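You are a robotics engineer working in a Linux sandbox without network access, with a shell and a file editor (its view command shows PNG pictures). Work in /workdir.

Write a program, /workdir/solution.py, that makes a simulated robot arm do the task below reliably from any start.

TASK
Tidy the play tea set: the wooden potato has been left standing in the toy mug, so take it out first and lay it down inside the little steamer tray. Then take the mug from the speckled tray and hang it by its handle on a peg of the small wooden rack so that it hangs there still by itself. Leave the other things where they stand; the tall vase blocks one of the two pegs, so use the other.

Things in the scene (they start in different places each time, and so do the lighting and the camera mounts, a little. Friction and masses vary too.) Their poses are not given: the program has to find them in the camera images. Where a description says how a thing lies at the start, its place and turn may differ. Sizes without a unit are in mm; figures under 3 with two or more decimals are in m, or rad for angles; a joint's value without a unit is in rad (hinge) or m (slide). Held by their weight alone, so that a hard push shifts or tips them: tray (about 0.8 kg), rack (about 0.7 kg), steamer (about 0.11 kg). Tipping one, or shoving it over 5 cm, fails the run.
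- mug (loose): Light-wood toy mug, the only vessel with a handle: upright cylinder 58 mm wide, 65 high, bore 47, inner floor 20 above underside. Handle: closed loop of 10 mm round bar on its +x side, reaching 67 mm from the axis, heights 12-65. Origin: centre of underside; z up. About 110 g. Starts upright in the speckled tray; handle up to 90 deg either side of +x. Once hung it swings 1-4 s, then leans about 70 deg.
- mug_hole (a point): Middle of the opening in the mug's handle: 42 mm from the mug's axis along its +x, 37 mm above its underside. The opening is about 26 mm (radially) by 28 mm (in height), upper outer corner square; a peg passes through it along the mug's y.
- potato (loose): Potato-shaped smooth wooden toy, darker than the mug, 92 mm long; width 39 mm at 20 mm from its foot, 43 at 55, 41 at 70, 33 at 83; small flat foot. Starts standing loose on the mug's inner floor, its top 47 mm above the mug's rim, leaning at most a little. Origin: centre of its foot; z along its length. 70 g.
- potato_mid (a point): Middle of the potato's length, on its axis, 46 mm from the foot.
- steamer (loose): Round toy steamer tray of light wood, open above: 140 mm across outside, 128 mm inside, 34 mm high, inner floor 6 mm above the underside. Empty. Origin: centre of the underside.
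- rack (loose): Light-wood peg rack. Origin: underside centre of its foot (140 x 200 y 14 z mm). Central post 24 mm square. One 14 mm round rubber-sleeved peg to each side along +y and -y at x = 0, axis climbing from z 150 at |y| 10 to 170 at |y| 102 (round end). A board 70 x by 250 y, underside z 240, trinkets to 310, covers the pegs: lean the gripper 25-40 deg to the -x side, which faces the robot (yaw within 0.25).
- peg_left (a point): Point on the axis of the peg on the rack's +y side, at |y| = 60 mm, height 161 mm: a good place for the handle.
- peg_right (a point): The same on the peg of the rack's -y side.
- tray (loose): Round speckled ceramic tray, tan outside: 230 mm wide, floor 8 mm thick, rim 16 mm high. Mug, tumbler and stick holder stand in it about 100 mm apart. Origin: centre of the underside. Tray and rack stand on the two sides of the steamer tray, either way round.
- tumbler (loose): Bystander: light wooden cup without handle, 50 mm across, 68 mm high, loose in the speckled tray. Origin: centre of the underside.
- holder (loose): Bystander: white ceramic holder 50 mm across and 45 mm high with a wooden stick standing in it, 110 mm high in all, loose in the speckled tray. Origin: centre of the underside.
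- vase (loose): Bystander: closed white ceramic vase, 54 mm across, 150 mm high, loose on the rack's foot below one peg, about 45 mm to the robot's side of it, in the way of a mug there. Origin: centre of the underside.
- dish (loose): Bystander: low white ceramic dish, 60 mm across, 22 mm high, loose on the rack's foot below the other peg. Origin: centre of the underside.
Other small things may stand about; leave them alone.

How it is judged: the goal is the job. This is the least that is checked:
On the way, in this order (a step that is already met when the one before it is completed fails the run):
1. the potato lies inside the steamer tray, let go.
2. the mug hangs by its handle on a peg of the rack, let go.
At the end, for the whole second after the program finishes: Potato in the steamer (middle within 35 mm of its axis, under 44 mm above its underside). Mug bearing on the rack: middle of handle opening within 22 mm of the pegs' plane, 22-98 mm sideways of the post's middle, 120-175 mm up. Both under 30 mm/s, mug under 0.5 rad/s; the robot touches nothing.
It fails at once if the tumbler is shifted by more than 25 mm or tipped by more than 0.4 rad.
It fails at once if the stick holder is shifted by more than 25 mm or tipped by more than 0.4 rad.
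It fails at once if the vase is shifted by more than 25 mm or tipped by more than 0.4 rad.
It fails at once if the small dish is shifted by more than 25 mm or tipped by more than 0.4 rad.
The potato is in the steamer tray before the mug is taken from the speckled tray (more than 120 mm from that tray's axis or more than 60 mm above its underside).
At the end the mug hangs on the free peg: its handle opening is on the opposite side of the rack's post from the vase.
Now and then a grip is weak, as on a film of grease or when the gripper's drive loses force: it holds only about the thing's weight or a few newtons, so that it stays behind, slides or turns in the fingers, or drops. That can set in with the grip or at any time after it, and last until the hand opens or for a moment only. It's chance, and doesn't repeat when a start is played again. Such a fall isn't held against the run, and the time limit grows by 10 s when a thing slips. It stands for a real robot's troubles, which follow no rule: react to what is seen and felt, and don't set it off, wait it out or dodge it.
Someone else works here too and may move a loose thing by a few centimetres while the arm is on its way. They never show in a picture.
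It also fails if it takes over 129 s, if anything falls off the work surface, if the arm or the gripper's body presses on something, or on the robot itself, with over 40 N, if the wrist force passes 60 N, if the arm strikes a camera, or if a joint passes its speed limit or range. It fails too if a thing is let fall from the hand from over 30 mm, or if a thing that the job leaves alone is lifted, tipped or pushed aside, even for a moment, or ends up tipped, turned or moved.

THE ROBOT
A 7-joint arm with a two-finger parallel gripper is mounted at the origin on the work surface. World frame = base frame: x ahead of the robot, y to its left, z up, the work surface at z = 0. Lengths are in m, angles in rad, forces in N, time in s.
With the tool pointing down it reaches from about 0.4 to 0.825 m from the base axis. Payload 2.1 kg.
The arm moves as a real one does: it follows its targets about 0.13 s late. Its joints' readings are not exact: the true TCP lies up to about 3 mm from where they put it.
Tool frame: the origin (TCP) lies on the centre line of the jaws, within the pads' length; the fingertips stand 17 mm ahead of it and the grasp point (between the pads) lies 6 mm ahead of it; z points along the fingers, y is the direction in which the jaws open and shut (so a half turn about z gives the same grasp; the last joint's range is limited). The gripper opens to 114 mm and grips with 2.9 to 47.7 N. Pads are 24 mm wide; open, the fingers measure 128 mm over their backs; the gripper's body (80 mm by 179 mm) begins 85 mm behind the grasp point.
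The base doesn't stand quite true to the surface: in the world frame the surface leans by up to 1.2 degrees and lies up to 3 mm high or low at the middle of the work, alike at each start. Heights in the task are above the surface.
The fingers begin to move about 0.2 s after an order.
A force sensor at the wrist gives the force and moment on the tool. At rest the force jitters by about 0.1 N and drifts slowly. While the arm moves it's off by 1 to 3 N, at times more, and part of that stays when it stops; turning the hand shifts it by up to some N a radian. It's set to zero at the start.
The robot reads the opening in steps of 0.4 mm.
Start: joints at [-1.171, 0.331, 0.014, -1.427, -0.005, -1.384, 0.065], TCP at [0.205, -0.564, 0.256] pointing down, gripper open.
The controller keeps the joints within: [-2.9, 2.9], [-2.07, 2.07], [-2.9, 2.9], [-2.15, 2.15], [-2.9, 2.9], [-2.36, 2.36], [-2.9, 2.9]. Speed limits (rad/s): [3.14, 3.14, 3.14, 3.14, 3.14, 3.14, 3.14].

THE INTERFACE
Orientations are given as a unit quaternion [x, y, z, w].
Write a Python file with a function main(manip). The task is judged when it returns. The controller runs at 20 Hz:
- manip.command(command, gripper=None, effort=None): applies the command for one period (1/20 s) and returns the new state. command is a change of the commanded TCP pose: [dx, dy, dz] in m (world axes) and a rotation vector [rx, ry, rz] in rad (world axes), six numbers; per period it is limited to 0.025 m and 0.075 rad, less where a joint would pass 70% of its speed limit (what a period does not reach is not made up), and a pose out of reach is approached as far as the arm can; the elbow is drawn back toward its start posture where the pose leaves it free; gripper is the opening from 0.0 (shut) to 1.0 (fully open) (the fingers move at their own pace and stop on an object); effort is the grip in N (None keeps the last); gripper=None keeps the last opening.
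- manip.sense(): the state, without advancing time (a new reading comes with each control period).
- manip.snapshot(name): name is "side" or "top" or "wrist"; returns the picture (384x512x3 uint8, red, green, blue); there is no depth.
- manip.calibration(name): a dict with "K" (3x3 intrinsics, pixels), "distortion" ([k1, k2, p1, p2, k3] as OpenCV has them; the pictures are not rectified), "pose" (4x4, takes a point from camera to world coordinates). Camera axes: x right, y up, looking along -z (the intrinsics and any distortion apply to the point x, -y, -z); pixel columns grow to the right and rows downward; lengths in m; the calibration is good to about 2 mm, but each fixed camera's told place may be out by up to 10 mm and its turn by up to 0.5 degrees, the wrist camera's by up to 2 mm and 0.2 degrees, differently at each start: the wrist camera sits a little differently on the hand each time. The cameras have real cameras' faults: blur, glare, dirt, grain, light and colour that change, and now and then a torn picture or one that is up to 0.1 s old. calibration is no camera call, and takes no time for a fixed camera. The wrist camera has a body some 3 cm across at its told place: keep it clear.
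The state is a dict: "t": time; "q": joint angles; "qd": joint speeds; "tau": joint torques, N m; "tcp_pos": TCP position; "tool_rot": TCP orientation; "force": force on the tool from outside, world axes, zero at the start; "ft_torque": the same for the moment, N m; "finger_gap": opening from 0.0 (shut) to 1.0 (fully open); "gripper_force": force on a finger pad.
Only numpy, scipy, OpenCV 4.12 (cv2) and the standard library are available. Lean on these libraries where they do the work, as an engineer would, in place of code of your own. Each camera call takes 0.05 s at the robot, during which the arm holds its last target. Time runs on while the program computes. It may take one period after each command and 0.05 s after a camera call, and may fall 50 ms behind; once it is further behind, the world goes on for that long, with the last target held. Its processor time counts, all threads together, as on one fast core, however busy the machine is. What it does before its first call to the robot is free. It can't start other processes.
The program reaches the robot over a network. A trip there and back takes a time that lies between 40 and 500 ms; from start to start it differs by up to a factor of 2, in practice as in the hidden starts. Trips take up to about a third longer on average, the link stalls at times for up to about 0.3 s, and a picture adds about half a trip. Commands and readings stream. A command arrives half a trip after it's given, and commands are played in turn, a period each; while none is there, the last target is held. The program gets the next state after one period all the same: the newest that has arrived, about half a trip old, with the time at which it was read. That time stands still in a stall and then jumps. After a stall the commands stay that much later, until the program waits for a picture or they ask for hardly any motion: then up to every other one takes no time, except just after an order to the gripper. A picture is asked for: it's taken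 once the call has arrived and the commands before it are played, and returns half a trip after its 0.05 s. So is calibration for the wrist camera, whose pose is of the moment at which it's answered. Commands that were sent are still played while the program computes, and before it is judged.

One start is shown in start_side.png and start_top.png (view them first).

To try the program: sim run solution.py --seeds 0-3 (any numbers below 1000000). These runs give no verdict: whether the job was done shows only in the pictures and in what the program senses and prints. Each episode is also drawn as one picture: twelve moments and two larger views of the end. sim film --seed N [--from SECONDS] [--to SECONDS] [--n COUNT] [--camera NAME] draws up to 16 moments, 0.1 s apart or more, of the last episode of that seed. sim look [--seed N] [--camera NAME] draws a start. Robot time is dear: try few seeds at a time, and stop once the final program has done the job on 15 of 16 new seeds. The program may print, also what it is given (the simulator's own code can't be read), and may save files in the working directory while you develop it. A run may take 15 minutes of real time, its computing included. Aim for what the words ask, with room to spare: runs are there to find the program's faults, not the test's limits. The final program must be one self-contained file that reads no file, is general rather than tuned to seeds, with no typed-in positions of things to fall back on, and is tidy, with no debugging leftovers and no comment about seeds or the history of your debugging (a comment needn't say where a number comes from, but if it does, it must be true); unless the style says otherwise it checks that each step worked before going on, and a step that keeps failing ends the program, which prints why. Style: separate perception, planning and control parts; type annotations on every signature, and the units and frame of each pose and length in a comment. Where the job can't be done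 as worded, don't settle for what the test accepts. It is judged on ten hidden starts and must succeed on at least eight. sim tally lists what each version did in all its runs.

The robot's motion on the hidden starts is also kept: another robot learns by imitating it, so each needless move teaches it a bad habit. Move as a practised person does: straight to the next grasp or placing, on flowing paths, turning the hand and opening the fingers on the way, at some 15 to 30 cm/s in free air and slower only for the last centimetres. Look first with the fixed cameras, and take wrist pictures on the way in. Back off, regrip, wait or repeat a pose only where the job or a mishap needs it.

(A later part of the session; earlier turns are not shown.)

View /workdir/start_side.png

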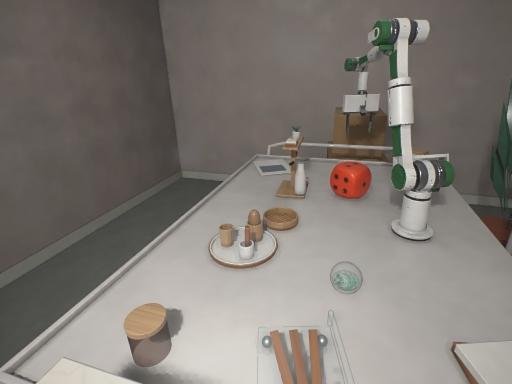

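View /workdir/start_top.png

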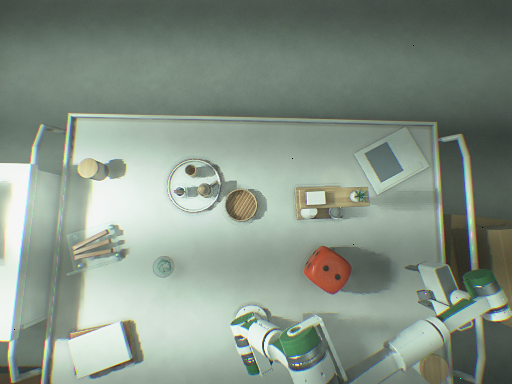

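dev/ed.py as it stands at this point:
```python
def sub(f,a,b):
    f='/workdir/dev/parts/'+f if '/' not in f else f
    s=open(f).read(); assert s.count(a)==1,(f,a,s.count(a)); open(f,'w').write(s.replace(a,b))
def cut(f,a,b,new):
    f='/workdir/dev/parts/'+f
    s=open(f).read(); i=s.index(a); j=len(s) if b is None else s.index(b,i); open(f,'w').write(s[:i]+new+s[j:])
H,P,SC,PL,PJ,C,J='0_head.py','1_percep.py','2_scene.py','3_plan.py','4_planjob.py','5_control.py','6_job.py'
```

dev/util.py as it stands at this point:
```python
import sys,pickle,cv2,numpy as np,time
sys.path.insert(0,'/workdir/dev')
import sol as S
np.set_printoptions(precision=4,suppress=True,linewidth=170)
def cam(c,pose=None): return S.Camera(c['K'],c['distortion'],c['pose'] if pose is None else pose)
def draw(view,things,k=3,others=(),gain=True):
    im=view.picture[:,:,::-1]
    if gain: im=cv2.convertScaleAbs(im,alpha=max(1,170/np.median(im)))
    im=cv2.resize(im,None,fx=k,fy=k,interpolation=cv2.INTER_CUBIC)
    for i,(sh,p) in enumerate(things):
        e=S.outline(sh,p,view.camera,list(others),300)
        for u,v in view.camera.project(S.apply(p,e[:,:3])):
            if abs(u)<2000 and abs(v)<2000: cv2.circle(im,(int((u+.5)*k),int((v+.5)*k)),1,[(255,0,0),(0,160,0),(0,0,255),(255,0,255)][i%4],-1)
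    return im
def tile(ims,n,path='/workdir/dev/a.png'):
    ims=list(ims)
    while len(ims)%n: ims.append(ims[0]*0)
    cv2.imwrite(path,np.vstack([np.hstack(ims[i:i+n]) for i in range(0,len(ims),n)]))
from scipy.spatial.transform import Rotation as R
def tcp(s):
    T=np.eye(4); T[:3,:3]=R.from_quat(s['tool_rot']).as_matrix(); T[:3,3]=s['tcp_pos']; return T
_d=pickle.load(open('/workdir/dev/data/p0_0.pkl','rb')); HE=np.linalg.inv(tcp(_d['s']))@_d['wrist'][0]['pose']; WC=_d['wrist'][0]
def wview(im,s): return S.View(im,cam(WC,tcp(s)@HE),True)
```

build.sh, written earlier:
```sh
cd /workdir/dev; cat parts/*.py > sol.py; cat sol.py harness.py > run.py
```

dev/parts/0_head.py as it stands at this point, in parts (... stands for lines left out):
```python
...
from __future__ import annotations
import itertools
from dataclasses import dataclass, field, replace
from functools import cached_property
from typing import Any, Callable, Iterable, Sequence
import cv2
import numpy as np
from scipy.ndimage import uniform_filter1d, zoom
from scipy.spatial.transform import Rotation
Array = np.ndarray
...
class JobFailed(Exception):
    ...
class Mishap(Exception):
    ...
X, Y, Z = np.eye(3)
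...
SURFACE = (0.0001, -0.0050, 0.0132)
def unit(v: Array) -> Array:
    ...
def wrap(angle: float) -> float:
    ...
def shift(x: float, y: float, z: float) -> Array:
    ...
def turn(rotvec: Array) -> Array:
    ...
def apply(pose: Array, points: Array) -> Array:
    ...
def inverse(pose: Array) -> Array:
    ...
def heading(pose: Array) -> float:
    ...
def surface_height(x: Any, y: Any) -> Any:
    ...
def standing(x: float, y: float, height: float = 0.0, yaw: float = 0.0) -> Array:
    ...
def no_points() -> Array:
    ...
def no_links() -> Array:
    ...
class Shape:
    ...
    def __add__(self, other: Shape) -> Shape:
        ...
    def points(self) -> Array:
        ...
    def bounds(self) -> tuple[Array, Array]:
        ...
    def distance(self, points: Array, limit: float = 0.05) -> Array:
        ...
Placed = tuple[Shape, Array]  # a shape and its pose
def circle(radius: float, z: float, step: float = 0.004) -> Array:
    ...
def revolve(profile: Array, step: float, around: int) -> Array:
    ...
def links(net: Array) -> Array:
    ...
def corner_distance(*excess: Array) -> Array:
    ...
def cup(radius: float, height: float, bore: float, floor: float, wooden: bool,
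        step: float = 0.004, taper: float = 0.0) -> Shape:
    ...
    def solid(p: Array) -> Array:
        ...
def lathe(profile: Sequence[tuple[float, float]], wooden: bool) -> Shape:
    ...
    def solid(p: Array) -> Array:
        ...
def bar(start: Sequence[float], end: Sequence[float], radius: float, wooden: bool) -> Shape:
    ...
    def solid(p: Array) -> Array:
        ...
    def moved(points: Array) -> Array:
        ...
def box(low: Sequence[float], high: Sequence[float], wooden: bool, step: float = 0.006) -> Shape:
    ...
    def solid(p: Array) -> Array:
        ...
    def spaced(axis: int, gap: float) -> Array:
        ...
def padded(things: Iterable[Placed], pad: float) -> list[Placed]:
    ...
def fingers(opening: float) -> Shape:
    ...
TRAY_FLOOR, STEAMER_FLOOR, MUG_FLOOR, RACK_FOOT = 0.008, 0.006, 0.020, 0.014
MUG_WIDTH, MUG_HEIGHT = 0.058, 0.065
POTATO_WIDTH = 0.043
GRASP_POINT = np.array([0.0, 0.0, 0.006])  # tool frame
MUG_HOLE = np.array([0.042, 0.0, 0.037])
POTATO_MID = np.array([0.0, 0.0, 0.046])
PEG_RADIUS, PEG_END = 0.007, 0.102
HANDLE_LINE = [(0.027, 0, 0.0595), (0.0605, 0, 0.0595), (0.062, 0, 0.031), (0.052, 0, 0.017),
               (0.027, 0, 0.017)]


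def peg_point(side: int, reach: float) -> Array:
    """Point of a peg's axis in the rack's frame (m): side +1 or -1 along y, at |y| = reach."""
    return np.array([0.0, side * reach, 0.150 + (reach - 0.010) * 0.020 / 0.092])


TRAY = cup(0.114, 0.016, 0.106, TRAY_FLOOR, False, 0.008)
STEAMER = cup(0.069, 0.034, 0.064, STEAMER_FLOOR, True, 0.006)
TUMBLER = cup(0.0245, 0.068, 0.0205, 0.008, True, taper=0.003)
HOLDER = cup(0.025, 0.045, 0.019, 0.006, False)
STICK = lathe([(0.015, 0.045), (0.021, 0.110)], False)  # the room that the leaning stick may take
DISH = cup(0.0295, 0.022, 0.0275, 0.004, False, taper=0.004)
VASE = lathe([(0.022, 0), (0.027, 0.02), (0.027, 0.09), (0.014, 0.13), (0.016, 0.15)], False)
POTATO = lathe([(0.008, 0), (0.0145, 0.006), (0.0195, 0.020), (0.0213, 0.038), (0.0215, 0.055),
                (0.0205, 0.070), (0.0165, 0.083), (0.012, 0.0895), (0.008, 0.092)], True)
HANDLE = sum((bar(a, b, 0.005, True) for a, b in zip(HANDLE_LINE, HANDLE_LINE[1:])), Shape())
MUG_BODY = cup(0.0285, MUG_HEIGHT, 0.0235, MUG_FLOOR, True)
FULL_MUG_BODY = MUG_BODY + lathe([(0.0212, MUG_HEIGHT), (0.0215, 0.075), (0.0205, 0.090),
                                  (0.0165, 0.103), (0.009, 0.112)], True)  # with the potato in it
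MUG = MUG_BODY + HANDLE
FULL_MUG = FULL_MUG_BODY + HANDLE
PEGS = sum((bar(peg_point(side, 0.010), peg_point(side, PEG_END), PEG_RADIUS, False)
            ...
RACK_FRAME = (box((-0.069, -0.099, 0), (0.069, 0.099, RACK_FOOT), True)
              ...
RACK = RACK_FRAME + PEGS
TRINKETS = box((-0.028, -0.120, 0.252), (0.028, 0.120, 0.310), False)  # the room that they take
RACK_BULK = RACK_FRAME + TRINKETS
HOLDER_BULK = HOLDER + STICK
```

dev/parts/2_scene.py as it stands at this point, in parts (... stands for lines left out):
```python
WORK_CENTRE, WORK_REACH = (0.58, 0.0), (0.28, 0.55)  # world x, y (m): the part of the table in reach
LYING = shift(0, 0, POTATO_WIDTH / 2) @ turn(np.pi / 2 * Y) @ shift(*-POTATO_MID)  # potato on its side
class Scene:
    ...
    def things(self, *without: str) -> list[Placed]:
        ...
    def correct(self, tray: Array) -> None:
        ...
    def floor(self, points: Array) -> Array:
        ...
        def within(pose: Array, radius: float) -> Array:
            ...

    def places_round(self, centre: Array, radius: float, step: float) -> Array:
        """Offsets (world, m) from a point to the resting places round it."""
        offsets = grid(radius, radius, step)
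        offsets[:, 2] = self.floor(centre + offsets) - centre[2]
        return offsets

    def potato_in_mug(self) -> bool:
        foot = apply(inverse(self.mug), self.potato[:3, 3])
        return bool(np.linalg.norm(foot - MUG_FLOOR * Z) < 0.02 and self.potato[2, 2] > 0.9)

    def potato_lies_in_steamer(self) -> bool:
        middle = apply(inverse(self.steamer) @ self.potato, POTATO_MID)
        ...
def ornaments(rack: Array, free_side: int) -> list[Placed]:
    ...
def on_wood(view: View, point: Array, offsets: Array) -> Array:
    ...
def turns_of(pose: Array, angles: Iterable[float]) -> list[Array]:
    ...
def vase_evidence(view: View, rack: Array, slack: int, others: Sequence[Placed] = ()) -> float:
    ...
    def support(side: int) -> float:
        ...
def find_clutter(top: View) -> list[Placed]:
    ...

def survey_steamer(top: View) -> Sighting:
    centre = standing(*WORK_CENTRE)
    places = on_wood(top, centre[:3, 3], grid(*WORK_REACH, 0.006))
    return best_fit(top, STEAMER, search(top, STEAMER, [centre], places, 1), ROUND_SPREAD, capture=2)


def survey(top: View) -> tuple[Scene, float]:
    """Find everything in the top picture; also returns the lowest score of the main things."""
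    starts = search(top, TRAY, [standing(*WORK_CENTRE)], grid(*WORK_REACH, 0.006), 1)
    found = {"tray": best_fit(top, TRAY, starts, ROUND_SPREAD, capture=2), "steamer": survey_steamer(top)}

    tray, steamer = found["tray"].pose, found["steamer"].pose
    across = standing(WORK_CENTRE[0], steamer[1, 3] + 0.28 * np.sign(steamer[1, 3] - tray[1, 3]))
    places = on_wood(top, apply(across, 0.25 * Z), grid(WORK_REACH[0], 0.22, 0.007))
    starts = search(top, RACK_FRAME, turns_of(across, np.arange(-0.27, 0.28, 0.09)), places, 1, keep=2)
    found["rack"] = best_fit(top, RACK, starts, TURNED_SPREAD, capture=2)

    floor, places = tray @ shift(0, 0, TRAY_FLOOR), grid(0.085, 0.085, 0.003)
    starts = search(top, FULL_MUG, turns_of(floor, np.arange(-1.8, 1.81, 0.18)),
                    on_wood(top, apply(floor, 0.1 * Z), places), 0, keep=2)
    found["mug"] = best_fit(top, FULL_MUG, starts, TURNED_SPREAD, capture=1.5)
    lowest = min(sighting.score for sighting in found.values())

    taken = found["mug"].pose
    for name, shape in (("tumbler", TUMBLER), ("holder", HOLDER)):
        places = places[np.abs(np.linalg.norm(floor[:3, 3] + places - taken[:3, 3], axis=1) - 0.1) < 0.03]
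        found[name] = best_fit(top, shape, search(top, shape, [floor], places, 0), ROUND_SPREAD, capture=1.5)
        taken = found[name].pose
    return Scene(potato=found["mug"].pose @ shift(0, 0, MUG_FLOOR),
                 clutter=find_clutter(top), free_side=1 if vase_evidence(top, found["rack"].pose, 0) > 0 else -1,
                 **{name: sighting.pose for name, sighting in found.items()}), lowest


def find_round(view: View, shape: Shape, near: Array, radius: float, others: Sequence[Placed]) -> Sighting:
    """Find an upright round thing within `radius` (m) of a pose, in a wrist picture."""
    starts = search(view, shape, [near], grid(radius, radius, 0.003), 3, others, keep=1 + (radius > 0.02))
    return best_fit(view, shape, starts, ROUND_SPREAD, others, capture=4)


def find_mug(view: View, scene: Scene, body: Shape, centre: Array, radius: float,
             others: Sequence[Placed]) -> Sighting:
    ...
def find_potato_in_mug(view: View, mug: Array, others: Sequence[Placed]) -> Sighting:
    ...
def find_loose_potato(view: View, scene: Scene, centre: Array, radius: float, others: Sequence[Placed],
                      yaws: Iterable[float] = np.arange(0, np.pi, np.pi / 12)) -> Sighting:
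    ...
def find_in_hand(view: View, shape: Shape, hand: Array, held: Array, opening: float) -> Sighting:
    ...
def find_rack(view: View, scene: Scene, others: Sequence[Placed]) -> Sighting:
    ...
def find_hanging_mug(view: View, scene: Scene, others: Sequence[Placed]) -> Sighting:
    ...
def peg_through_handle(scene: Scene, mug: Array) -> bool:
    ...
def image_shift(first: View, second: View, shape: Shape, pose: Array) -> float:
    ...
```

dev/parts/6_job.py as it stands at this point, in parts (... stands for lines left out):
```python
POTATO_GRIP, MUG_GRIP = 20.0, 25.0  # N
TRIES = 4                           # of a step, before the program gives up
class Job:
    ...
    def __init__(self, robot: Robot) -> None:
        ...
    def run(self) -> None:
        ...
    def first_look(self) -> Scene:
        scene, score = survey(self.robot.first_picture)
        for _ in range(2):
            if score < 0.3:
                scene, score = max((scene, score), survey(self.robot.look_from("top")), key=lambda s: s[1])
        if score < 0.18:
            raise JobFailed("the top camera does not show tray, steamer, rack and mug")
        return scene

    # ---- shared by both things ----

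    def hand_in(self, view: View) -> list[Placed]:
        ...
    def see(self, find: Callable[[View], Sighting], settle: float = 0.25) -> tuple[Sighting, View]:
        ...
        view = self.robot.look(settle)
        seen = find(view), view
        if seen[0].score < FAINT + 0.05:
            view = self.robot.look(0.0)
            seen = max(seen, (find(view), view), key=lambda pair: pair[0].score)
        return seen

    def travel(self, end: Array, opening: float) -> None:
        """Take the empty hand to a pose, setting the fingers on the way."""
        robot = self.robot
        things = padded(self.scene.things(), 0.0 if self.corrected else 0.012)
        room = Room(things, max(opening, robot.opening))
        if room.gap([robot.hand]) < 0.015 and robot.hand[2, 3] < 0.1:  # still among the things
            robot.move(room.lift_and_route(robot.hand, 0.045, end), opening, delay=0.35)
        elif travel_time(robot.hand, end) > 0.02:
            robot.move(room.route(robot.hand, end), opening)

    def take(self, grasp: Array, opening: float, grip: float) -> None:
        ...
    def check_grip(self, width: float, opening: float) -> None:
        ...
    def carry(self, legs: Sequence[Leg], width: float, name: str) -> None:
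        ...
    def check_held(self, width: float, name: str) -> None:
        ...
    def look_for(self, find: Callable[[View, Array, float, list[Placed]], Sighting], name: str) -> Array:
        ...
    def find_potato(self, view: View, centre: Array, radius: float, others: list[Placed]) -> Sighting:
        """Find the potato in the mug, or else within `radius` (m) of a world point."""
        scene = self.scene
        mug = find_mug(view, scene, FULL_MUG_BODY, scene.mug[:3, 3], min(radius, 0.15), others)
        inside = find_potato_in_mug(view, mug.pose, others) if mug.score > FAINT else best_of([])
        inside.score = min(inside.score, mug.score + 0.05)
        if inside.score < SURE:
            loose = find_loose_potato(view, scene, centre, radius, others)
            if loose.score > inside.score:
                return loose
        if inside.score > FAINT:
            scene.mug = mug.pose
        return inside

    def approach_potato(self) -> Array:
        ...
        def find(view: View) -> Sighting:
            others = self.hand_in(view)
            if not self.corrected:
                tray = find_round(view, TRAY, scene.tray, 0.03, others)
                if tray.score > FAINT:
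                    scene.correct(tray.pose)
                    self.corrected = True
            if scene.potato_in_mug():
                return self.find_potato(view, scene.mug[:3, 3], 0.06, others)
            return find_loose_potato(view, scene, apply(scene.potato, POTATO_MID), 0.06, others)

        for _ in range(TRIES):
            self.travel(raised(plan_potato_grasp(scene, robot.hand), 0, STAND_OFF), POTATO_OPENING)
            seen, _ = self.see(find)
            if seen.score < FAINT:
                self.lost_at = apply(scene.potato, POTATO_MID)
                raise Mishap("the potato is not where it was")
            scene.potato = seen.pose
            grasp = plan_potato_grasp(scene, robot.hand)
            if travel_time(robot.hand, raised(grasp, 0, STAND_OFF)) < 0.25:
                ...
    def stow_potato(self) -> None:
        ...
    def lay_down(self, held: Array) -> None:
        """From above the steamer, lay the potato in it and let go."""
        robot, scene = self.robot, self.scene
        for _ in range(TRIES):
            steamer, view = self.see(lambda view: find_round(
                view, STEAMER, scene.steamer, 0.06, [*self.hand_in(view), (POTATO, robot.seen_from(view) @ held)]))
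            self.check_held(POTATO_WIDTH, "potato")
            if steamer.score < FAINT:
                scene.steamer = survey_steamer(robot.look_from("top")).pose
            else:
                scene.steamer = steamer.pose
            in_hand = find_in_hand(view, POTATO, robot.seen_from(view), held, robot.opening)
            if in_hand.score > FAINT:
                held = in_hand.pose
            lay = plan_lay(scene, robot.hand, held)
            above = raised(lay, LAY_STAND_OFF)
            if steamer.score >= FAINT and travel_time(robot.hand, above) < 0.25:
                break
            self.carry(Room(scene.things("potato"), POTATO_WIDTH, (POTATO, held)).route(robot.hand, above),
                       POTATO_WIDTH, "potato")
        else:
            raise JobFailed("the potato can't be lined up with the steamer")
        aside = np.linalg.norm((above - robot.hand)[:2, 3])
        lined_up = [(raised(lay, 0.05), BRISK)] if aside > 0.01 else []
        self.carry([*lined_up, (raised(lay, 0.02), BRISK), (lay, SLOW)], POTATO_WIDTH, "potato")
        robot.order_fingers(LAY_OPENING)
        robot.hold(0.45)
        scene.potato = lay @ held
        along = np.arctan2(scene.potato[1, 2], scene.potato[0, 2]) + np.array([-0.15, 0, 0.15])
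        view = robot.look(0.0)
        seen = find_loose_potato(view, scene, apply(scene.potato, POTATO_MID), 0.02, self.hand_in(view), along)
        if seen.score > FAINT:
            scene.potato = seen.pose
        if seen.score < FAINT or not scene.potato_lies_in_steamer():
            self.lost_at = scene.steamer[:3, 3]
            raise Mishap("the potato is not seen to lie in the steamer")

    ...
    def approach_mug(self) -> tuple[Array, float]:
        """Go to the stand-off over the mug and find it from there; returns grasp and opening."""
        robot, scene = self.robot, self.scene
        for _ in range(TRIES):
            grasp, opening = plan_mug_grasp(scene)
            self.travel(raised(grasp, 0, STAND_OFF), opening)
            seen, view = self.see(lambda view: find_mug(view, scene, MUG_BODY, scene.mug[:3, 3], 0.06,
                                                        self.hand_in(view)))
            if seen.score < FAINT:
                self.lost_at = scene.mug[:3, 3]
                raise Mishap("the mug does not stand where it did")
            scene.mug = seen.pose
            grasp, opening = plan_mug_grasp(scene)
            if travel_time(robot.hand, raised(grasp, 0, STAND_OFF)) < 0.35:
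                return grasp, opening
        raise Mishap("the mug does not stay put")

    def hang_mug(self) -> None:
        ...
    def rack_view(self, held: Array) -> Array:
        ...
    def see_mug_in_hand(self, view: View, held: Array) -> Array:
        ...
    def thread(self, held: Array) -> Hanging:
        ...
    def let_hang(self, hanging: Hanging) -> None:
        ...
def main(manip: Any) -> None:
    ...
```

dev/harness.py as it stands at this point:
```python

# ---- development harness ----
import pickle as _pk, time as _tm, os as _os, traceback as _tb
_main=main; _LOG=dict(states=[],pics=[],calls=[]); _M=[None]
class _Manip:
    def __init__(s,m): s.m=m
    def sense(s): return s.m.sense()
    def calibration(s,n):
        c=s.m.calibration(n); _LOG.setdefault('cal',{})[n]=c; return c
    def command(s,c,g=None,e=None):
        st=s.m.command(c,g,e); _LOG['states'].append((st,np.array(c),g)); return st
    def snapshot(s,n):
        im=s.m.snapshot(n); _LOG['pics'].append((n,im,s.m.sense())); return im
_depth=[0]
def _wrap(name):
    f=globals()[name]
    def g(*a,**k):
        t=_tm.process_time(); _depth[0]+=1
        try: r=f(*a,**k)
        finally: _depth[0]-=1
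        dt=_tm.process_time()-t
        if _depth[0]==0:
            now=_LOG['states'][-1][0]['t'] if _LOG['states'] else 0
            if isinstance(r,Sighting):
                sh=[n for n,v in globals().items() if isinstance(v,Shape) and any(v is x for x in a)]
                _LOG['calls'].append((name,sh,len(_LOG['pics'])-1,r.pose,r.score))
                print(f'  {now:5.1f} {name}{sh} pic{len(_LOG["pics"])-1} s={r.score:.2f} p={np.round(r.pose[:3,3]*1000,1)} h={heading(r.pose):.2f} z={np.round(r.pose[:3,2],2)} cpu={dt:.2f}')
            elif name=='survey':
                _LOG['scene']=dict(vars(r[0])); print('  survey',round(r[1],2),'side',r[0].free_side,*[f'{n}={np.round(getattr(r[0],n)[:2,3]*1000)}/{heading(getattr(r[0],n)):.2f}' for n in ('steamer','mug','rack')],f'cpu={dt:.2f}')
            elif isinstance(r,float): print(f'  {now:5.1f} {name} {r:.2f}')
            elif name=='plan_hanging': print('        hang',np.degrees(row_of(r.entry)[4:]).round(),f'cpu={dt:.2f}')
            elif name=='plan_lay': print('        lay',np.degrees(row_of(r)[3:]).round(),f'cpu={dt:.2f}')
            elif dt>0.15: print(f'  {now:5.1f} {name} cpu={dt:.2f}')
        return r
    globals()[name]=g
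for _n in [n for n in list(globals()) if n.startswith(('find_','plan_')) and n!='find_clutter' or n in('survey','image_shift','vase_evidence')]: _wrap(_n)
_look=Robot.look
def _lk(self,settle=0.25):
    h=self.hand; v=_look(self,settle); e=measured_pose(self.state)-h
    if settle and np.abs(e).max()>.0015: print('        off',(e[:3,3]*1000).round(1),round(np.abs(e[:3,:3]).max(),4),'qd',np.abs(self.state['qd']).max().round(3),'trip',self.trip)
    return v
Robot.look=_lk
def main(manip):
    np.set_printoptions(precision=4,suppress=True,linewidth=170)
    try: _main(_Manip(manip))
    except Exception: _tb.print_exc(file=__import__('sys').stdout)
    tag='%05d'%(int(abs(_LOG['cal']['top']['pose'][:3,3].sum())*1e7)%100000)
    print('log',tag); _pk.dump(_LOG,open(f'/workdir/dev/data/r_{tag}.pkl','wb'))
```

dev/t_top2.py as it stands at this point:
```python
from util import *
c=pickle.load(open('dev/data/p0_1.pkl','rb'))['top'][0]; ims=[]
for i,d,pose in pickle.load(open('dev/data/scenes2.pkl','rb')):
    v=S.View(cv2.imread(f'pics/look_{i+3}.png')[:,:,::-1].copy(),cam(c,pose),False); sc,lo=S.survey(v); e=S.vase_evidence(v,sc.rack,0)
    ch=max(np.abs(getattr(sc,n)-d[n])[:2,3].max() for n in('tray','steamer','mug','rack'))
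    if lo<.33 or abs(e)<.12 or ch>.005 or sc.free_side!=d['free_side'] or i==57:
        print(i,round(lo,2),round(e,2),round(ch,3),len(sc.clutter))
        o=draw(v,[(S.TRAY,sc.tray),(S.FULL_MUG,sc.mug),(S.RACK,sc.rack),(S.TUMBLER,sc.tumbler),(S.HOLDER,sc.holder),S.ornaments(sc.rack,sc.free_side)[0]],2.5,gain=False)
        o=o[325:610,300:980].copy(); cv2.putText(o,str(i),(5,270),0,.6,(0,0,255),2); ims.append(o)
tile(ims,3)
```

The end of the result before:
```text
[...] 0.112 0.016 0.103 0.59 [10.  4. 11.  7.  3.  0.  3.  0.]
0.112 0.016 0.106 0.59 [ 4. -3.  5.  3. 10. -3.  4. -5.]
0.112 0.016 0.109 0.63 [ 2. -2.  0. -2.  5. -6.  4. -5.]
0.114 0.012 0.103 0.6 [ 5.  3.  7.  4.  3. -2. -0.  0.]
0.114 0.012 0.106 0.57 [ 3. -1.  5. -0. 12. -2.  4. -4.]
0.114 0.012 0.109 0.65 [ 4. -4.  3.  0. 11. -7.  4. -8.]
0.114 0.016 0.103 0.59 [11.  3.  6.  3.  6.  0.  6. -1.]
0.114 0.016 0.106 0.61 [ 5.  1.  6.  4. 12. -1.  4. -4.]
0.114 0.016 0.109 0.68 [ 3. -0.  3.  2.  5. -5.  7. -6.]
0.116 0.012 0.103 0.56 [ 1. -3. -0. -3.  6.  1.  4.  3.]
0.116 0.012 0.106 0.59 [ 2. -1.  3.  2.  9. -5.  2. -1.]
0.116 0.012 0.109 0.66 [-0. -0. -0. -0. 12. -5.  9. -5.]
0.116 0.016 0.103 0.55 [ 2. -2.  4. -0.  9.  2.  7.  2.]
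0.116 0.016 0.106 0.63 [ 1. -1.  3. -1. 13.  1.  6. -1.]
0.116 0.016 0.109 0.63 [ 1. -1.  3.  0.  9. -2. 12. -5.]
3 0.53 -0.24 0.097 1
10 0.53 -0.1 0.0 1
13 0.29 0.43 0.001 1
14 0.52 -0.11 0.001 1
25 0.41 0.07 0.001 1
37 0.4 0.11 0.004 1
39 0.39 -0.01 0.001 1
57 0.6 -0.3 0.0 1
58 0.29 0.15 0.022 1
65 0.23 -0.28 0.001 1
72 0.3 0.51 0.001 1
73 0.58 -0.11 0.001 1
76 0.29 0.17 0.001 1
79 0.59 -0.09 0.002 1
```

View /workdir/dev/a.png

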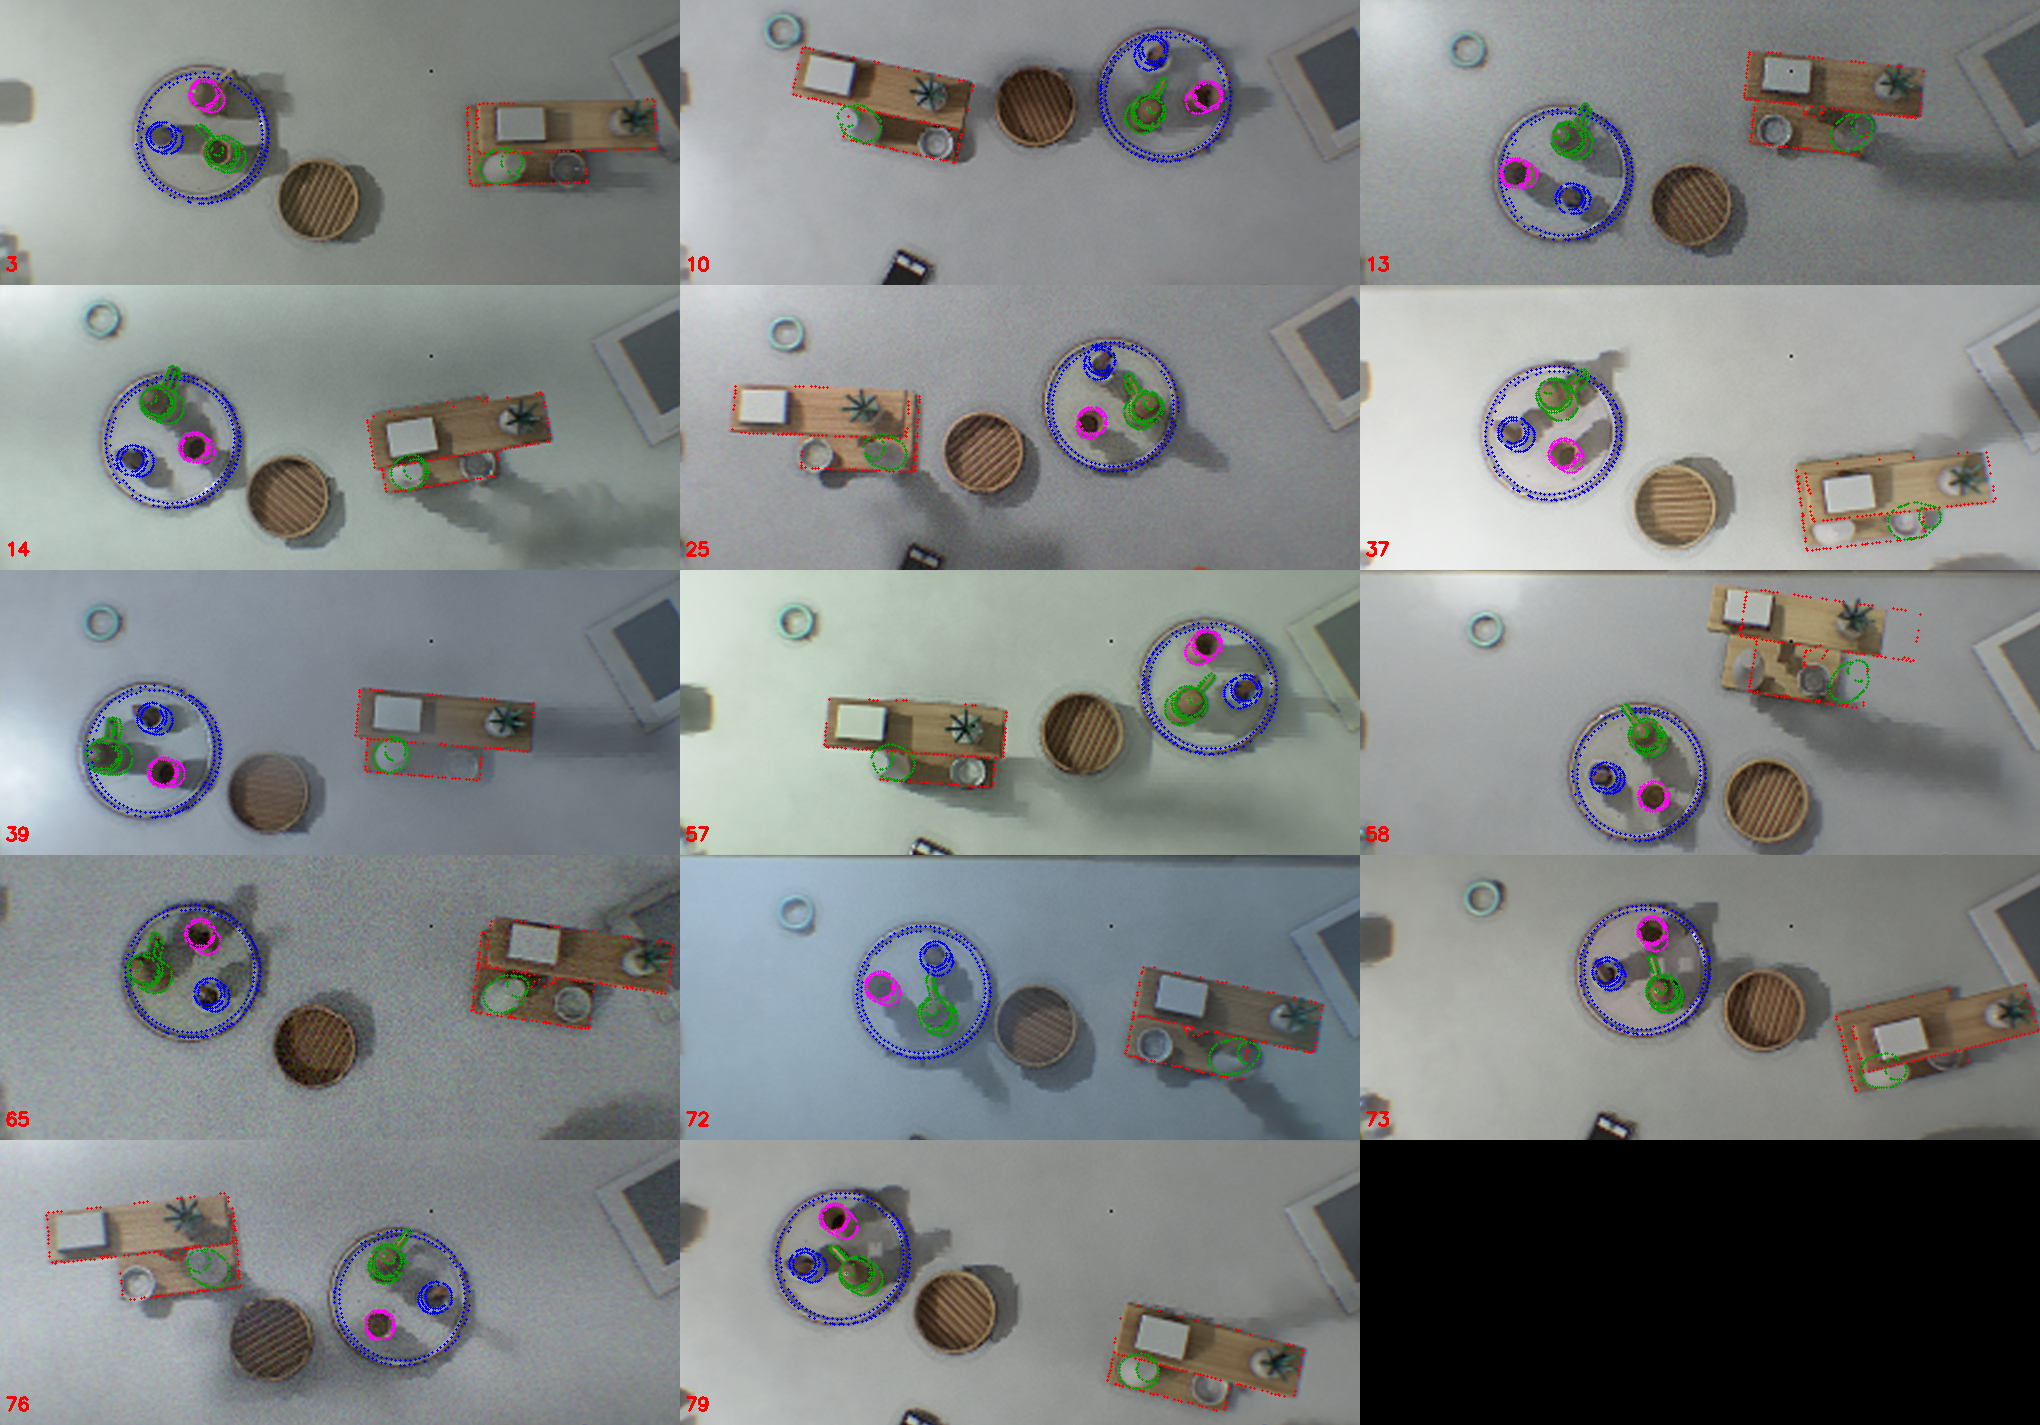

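```bash
cd /workdir; for s in 3 4 9 10 13 14 20 22 25 37 39 58 65 73 76 79; do sim look --seed $s --camera side; done > /tmp/side.txt; head -1 /tmp/side.txt; cd dev; python3 - <<'E'
from ed import *
sub(H,'cup(0.114, 0.016, 0.106,','cup(0.114, 0.016, 0.109,')
cut(SC,'def survey(top','def find_round','''def survey_tray_things(top: View, tray: Array) -> dict[str, Sighting]:
    """Mug, tumbler and holder in the top picture. The first two look alike, so they go as a pair."""
    floor, places = tray @ shift(0, 0, TRAY_FLOOR), grid(0.085, 0.085, 0.003)

    def beside(shape: Shape, *taken: Sighting) -> Sighting:
        apart = [np.linalg.norm(floor[:3, 3] + places - other.pose[:3, 3], axis=1) for other in taken]
        free = places[np.all(np.abs(np.array(apart) - 0.1) < 0.03, axis=0)]
        return best_fit(top, shape, search(top, shape, [floor], free, 0), ROUND_SPREAD, capture=1.5)

    pairs, left = [], on_wood(top, apply(floor, 0.1 * Z), places)
    for _ in range(2):
        starts = search(top, FULL_MUG, turns_of(floor, np.arange(-1.8, 1.81, 0.18)), left, 0, keep=2)
        mug = best_fit(top, FULL_MUG, starts, TURNED_SPREAD, capture=1.5)
        pairs.append((mug, beside(TUMBLER, mug)))
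        left = left[np.linalg.norm(floor[:3, 3] + left - mug.pose[:3, 3], axis=1) > 0.05]
    mug, tumbler = max(pairs, key=lambda pair: pair[0].score + pair[1].score)
    return {"mug": mug, "tumbler": tumbler, "holder": beside(HOLDER, mug, tumbler)}


def survey(top: View) -> tuple[Scene, float]:
    """Find everything in the top picture; also returns the lowest score of the main things."""
    centre, places = standing(*WORK_CENTRE), grid(*WORK_REACH, 0.007)
    tray = best_fit(top, TRAY, search(top, TRAY, [centre], places, 1), ROUND_SPREAD, capture=2)
    steamer = survey_steamer(top)
    for other, room in ((tray, 0.2), (steamer, 0.14)):
        places = places[np.linalg.norm(centre[:3, 3] + places - other.pose[:3, 3], axis=1) > room]
    starts = search(top, RACK_FRAME, turns_of(centre, np.arange(-0.27, 0.28, 0.09)),
                    on_wood(top, apply(centre, 0.25 * Z), places), 1, keep=3)
    found = {"tray": tray, "steamer": steamer, "rack": best_fit(top, RACK, starts, TURNED_SPREAD, capture=2),
             **survey_tray_things(top, tray.pose)}
    scene = Scene(potato=found["mug"].pose @ shift(0, 0, MUG_FLOOR), clutter=find_clutter(top), free_side=1,
                  **{name: sighting.pose for name, sighting in found.items()})
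    return scene, min(found[name].score for name in ("tray", "steamer", "rack", "mug"))


def side_vase_evidence(side: View, scene: Scene, error: float = 0.035) -> float:
    """`vase_evidence` from the side camera, whose aim may be out by `error` (m) at the rack."""
    across = grid(error, error, 0.003)[:, :2] @ side.camera.pose[:3, :2].T
    return vase_evidence(side, search(side, RACK, [scene.rack], across, 0, tile=1.0)[0], 0)


''')
sub(SC,'''    def potato_in_mug''','''    def move_mug(self, mug: Array) -> None:
        """Take a new pose for the mug. If that is the tumbler's place, the two were mixed up."""
        if np.linalg.norm((mug - self.tumbler)[:3, 3]) < 0.035:
            self.tumbler = self.mug
        self.mug = mug

    def potato_in_mug''')
sub(J,"            scene.mug = mug.pose\n","            scene.move_mug(mug.pose)\n")
sub(J,'''steamer, rack and mug")
''','''steamer, rack and mug")
        evidence = vase_evidence(self.robot.first_picture, scene.rack, 0)
        if abs(evidence) < 0.2:
            evidence += side_vase_evidence(self.robot.look_from("side"), scene)
        scene.free_side = 1 if evidence > 0 else -1
''')
sub(J,'''    def travel(''','''    def check_neighbours(self, view: View) -> None:
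        """Take the places of the tumbler and the holder from a wrist picture that shows them well."""
        for name, shape in (("tumbler", TUMBLER), ("holder", HOLDER)):
            seen = find_round(view, shape, getattr(self.scene, name), 0.018, self.hand_in(view))
            if seen.score > 0.4:
                setattr(self.scene, name, seen.pose)

    def travel(''')
sub(J,"seen, _ = self.see(find)","seen, view = self.see(find)")
sub(J,"            scene.potato = seen.pose\n            grasp","            scene.potato = seen.pose\n            self.check_neighbours(view)\n            grasp")
sub(J,"            scene.mug = seen.pose\n","            scene.mug = seen.pose\n            self.check_neighbours(view)\n")
sub('/workdir/dev/harness.py',"_LOG['scene']=dict(vars(r[0]));","_LOG['scene']=dict(vars(r[0]),clutter=[]);")
sub('/workdir/dev/harness.py',"'vase_evidence')","'vase_evidence','side_vase_evidence')")
sub('/workdir/dev/harness.py',"                print(f'  {now:5.1f} {name}{sh} pic","                if sh not in (['TUMBLER'],['HOLDER']): print(f'  {now:5.1f} {name}{sh} pic")
E
sh build.sh; cd ..; cat > dev/t_top2.py <<'E'
from util import *
D=pickle.load(open('dev/data/p0_1.pkl','rb')); c=D['top'][0]; ims=[]
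sides=dict(zip((3,4,9,10,13,14,20,22,25,37,39,58,65,73,76,79),[l.split()[1] for l in open('/tmp/side.txt')])); T=[]
for i,d,pose in pickle.load(open('dev/data/scenes2.pkl','rb')):
    t=time.process_time(); v=S.View(cv2.imread(f'pics/look_{i+3}.png')[:,:,::-1].copy(),cam(c,pose),False); sc,lo=S.survey(v); e=S.vase_evidence(v,sc.rack,0); T.append(time.process_time()-t)
    ch=max(np.abs(getattr(sc,n)-d[n])[:2,3].max() for n in('tray','steamer','mug','rack'))
    if ch>.005 or i in sides or np.sign(e)!=d['free_side']:
        se=S.side_vase_evidence(S.View(cv2.imread(sides[i])[:,:,::-1].copy(),cam(D['side'][0]),False),sc,.1) if i in sides else 0
        print(i,'score',round(lo,2),'top',round(e,2),'side',round(se,2),'change',round(ch,3))
print(np.mean(T))
E
python3 dev/t_top2.py
```

```bash
cd /workdir; sim run dev/run.py --seeds 2-5; sim tally | tail -2
```

```text
picture: /workdir/pics/look_85.png
3 score 0.55 top -0.31 side -0.33 change 0.009
4 score 0.6 top -0.13 side -0.28 change 0.002
6 score 0.41 top -0.21 side 0 change 0.007
9 score 0.36 top -0.15 side -0.05 change 0.003
10 score 0.53 top -0.07 side -0.39 change 0.001
13 score 0.29 top 0.44 side 0.59 change 0.003
14 score 0.52 top -0.1 side -0.09 change 0.003
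16 score 0.43 top 0.24 side 0 change 0.005
20 score 0.57 top 0.28 side 0.57 change 0.004
22 score 0.46 top -0.21 side -0.28 change 0.002
25 score 0.4 top -0.01 side 0.66 change 0.003
37 score 0.4 top 0.03 side -0.05 change 0.005
39 score 0.39 top -0.0 side -0.32 change 0.001
45 score 0.55 top 0.26 side 0 change 0.006
54 score 0.58 top -0.21 side 0 change 0.019
58 score 0.61 top -0.32 side -0.3 change 0.026
65 score 0.24 top -0.28 side -0.14 change 0.002
73 score 0.59 top -0.11 side 0.1 change 0.001
76 score 0.29 top 0.18 side 0.46 change 0.001
79 score 0.59 top -0.13 side -0.22 change 0.002
81 score 0.52 top 0.23 side 0 change 0.007
1.1314106122375
```

```text
seed 2: ran (39.21 s, 2.13 s of it while the program computed)
  peaks (forces smoothed over 0.04 s; joint_speed as a share of its limit): {'wrist_N': 2.32, 'joint_speed': 0.58}; upsets: ['steamer was moved 19 mm at 10.3 s']
  printed:
      survey 0.4 side 1 steamer=[566.  80.]/0.00 mug=[619. -70.]/0.64 rack=[630. 272.]/-0.21 cpu=1.25
        0.0 vase_evidence 0.25
            off [-2.3 -2.1  1.8] 0.0031 qd 0.006 trip 0.3
        4.7 find_round['TRAY'] pic1 s=0.62 p=[ 615.8 -128.7   -4.4] h=0.00 z=[ 0.   -0.01  1.  ] cpu=0.06
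        4.7 find_mug['FULL_MUG_BODY'] pic1 s=0.55 p=[610.1 -71.4   3.8] h=0.64 z=[ 0.   -0.01  1.  ] cpu=0.12
        4.7 find_potato_in_mug[] pic1 s=0.59 p=[610.5 -71.5  23.7] h=0.64 z=[ 0.   -0.02  1.  ] cpu=0.02
            off [-2.5 -1.3  1.9] 0.0047 qd 0.006 trip 0.3
       10.0 find_mug['FULL_MUG_BODY'] pic2 s=0.58 p=[607.9 -66.9   3.6] h=0.64 z=[ 0.   -0.01  1.  ] cpu=0.16
       10.0 find_potato_in_mug[] pic2 s=0.60 p=[608.  -66.7  23.5] h=0.64 z=[ 0.   -0.01  1.  ] cpu=0.01
            lay [-72.   0.  35.] cpu=0.13
            off [0.8 1.  0.6] 0.0061 qd 0.009 trip 0.3
       15.8 find_round['STEAMER'] pic3 s=0.67 p=[573.8  72.5  -1.9] h=0.00 z=[ 0.   -0.01  1.  ] cpu=0.13
       15.8 find_in_hand['POTATO'] pic3 s=0.41 p=[-48.5  -0.3  54.1] h=0.00 z=[ 0.73 -0.   -0.69] cpu=0.20
            lay [-73.   0.  30.] cpu=0.15
       18.6 find_loose_potato[] pic4 s=0.59 p=[559.1 123.3  23.5] h=-1.35 z=[ 0.3  -0.95  0.01] cpu=0.14
            off [-0.2 -0.5 -0.1] 0.0018 qd 0.01 trip 0.3
       21.8 find_mug['MUG_BODY'] pic5 s=0.65 p=[606.7 -71.6   3.8] h=0.63 z=[ 0.   -0.01  1.  ] cpu=0.18
            hang [  8. -40.] cpu=0.02
            off [ 1.3 -4.1 -0.5] 0.007 qd 0.006 trip 0.3
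       28.5 find_in_hand['MUG'] pic6 s=0.63 p=[ 7.4 -1.1 55.3] h=-0.00 z=[ 0.  0. -1.] cpu=0.04
       28.5 find_rack[] pic6 s=0.56 p=[617.4 272.4   0.4] h=-0.20 z=[ 0.01 -0.01  1.  ] cpu=0.10
       28.5 vase_evidence 0.18
            hang [  8. -40.] cpu=0.02
       32.2 find_in_hand['MUG'] pic7 s=0.54 p=[ 7.8 -1.3 55.1] h=0.00 z=[-0.  0. -1.] cpu=0.04
       36.4 find_hanging_mug[] pic8 s=0.64 p=[650.8 322.9  96.5] h=-0.30 z=[-0.87  0.27  0.41] cpu=0.20
       36.4 find_hanging_mug[] pic9 s=0.65 p=[648.5 323.9  95.4] h=-0.33 z=[-0.85  0.27  0.45] cpu=0.16
       36.4 image_shift 0.32
    The potato lies in the steamer and the mug hangs still on the free peg.
    log 41073
seed 3: ran (35.41 s, 2.27 s of it while the program computed)
  peaks (forces smoothed over 0.04 s; joint_speed as a share of its limit): {'wrist_N': 3.32, 'joint_speed': 0.77}; upsets: ['steamer was moved 25 mm at 5.0 s']
  printed:
      survey 0.55 side 1 steamer=[463.  51.]/0.00 mug=[632. 245.]/-0.81 rack=[ 569. -305.]/0.05 cpu=1.82
        0.0 vase_evidence -0.18
        0.0 side_vase_evidence -0.29
            off [-2.5 -1.   1.9] 0.0013 qd 0.003 trip 0.3
        6.1 find_round['TRAY'] pic2 s=0.63 p=[579.7 265.7   0.5] h=0.00 z=[ 0.   -0.01  1.  ] cpu=0.06
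        6.1 find_mug['FULL_MUG_BODY'] pic2 s=0.66 p=[630.3 251.8   7.8] h=-0.77 z=[ 0.   -0.01  1.  ] cpu=0.10
        6.1 find_potato_in_mug[] pic2 s=0.70 p=[630.2 251.8  27.8] h=-0.77 z=[ 0.   -0.02  1.  ] cpu=0.01
            lay [ 8.  0. 45.] cpu=0.07
            off [-2.1 -0.2  2.1] 0.0025 qd 0.01 trip 0.3
       12.3 find_round['STEAMER'] pic3 s=0.68 p=[449.9  85.3  -1.3] h=0.00 z=[ 0.   -0.01  1.  ] cpu=0.16
       12.3 find_in_hand['POTATO'] pic3 s=0.60 p=[-46.6  -1.8  56.7] h=0.00 z=[ 0.69  0.   -0.73] cpu=0.01
            lay [-1.  0. 45.] cpu=0.05
       14.9 find_loose_potato[] pic4 s=0.52 p=[393.1  81.7  24.2] h=0.26 z=[ 1.   -0.03  0.05] cpu=0.10
            off [-2.3 -1.8  2.1] 0.0025 qd 0.007 trip 0.3
       17.7 find_mug['MUG_BODY'] pic5 s=0.69 p=[631.7 257.    8. ] h=-0.76 z=[ 0.   -0.01  1.  ] cpu=0.16
            hang [ -8. -40.] cpu=0.01
            off [-8.6 22.7 11.7] 0.0258 qd 0.003 trip 0.3
       24.9 find_in_hand['MUG'] pic6 s=0.70 p=[ 4.9 -1.9 55.8] h=0.01 z=[ 0.03  0.   -1.  ] cpu=0.04
       24.9 find_rack[] pic6 s=0.68 p=[ 565.8 -297.2   -7. ] h=0.05 z=[ 0.01 -0.01  1.  ] cpu=0.10
       24.9 vase_evidence -0.27
            hang [ -8. -40.] cpu=0.02
       28.4 find_in_hand['MUG'] pic7 s=0.59 p=[ 4.7 -1.9 56.1] h=0.01 z=[ 0.03  0.01 -1.  ] cpu=0.04
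       32.5 find_hanging_mug[] pic8 s=0.66 p=[ 592.6 -354.7   88.3] h=0.19 z=[-0.89 -0.16  0.42] cpu=0.19
       32.5 find_hanging_mug[] pic9 s=0.67 p=[ 591.2 -354.1   88.8] h=0.21 z=[-0.88 -0.18  0.43] cpu=0.18
       32.5 image_shift 0.65
    The potato lies in the steamer and the mug hangs still on the free peg.
    log 99075
seed 4: ran (35.07 s, 2.69 s of it while the program computed)
  peaks (forces smoothed over 0.04 s; joint_speed as a share of its limit): {'wrist_N': 1.84, 'joint_speed': 0.51}
  printed:
      survey 0.59 side 1 steamer=[574. -69.]/0.00 mug=[ 605. -323.]/0.73 rack=[583. 174.]/-0.22 cpu=1.58
        0.0 vase_evidence -0.11
        0.0 side_vase_evidence -0.31
            off [-4.5 -3.2  1. ] 0.0063 qd 0.011 trip 0.3
        5.1 find_round['TRAY'] pic2 s=0.69 p=[ 650.8 -292.1   -6.4] h=0.00 z=[ 0.   -0.01  1.  ] cpu=0.08
        5.1 find_mug['FULL_MUG_BODY'] pic2 s=0.66 p=[ 613.2 -328.5    0.3] h=0.74 z=[ 0.   -0.01  1.  ] cpu=0.13
        5.1 find_potato_in_mug[] pic2 s=0.62 p=[ 613.3 -328.6   20.3] h=0.74 z=[-0.01 -0.01  1.  ] cpu=0.01
            lay [-6.  0. 45.] cpu=0.06
            off [2.7 2.8 1. ] 0.0043 qd 0.005 trip 0.3
       11.6 find_round['STEAMER'] pic3 s=0.60 p=[584.4 -65.7  -4.4] h=0.00 z=[ 0.   -0.01  1.  ] cpu=0.15
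       11.6 find_in_hand['POTATO'] pic3 s=0.65 p=[-49.5  -1.7  54.4] h=0.00 z=[ 0.7  -0.   -0.72] cpu=0.01
            lay [-6.  0. 45.] cpu=0.05
       14.5 find_loose_potato[] pic4 s=0.55 p=[551.2 -57.3  22.8] h=0.56 z=[ 0.96 -0.28  0.01] cpu=0.12
       17.1 find_mug['MUG_BODY'] pic5 s=0.65 p=[ 614.  -326.1    0.2] h=0.75 z=[ 0.   -0.01  1.  ] cpu=0.16
            hang [ -8. -25.] cpu=0.04
       23.4 find_in_hand['MUG'] pic6 s=0.62 p=[ 6.1 -1.7 56.2] h=-0.00 z=[-0.  0. -1.] cpu=0.06
       23.4 find_rack[] pic6 s=0.69 p=[585.2 181.7  -0.3] h=-0.19 z=[ 0.01 -0.01  1.  ] cpu=0.09
       23.4 vase_evidence -0.24
            hang [ -8. -25.] cpu=0.06
       27.7 find_in_hand['MUG'] pic7 s=0.39 p=[ 6.9 -2.1 56.1] h=-0.00 z=[-0.02  0.01 -1.  ] cpu=0.30
       32.0 find_hanging_mug[] pic8 s=0.73 p=[606.3 126.3  98.4] h=0.04 z=[-0.95 -0.03  0.3 ] cpu=0.17
       32.0 find_hanging_mug[] pic9 s=0.70 p=[589.1 123.8  94.5] h=-0.29 z=[-0.85 -0.03  0.53] cpu=0.23
       32.0 image_shift 0.17
    The potato lies in the steamer and the mug hangs still on the free peg.
    log 39295
seed 5: ran (32.78 s, 2.06 s of it while the program computed)
  peaks (forces smoothed over 0.04 s; joint_speed as a share of its limit): {'wrist_N': 2.23, 'joint_speed': 0.51}
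  printed:
      survey 0.51 side 1 steamer=[626. -62.]/0.00 mug=[637. 124.]/-0.64 rack=[ 505. -328.]/-0.11 cpu=1.21
        0.0 vase_evidence 0.47
            off [-2.6 -1.1  1.9] 0.0008 qd 0.008 trip 0.3
        5.0 find_round['TRAY'] pic1 s=0.62 p=[683.4 154.2  -1.4] h=0.00 z=[ 0.   -0.01  1.  ] cpu=0.07
        5.0 find_mug['FULL_MUG_BODY'] pic1 s=0.66 p=[640.1 126.5   6.2] h=-0.64 z=[ 0.   -0.01  1.  ] cpu=0.11
        5.0 find_potato_in_mug[] pic1 s=0.65 p=[640.  126.6  26.2] h=-0.64 z=[-0.01 -0.02  1.  ] cpu=0.01
            lay [ 6.  0. 45.] cpu=0.07
            off [-1.8 -0.   2.3] 0.0024 qd 0.006 trip 0.3
       10.8 find_round['STEAMER'] pic2 s=0.58 p=[633.2 -59.   -5.5] h=0.00 z=[ 0.   -0.01  1.  ] cpu=0.09
       10.8 find_in_hand['POTATO'] pic2 s=0.58 p=[-46.5  -1.2  56.9] h=0.00 z=[ 0.68  0.   -0.73] cpu=0.01
            lay [18.  0. 45.] cpu=0.03
       13.6 find_loose_potato[] pic3 s=0.50 p=[604.9 -71.8  22.2] h=0.82 z=[0.9  0.43 0.04] cpu=0.12
            off [-1.9 -1.6  3.2] 0.0027 qd 0.006 trip 0.3
       16.1 find_mug['MUG_BODY'] pic4 s=0.61 p=[640.5 128.    6.2] h=-0.61 z=[ 0.   -0.01  1.  ] cpu=0.10
            hang [ 15. -28.] cpu=0.01
            off [-2.2 -1.2  1.9] 0.0022 qd 0.005 trip 0.3
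       21.8 find_in_hand['MUG'] pic5 s=0.66 p=[ 5.3 -1.3 56.8] h=0.02 z=[ 0.02  0.01 -1.  ] cpu=0.05
       21.8 find_rack[] pic5 s=0.54 p=[ 511.1 -329.8   -7.1] h=-0.11 z=[ 0.01 -0.01  1.  ] cpu=0.09
       21.8 vase_evidence 0.43
            hang [ 15. -28.] cpu=0.02
       26.0 find_in_hand['MUG'] pic6 s=0.42 p=[ 5.8 -1.6 56.9] h=0.04 z=[ 0.01  0.02 -1.  ] cpu=0.30
       30.0 find_hanging_mug[] pic7 s=0.70 p=[ 541.4 -286.2   89.4] h=-0.29 z=[-0.89  0.27  0.36] cpu=0.18
       30.0 find_hanging_mug[] pic8 s=0.69 p=[ 542.4 -286.7   89.9] h=-0.26 z=[-0.9   0.26  0.35] cpu=0.20
       30.0 image_shift 0.22
    The potato lies in the steamer and the mug hangs still on the free peg.
    log 75347
seed 2 drawn, picture: /workdir/pics/film_11_2.png
seed 3 drawn, picture: /workdir/pics/film_11_3.png
seed 4 drawn, picture: /workdir/pics/film_11_4.png
seed 5 drawn, picture: /workdir/pics/film_11_5.png
4 run
version 5, dev/run.py: 4 runs, on seeds 2-5; peak wrist force 3 N, highest fall 2 mm, largest shift of a thing to be left alone 0 mm
The program as it stands hasn't run.
```

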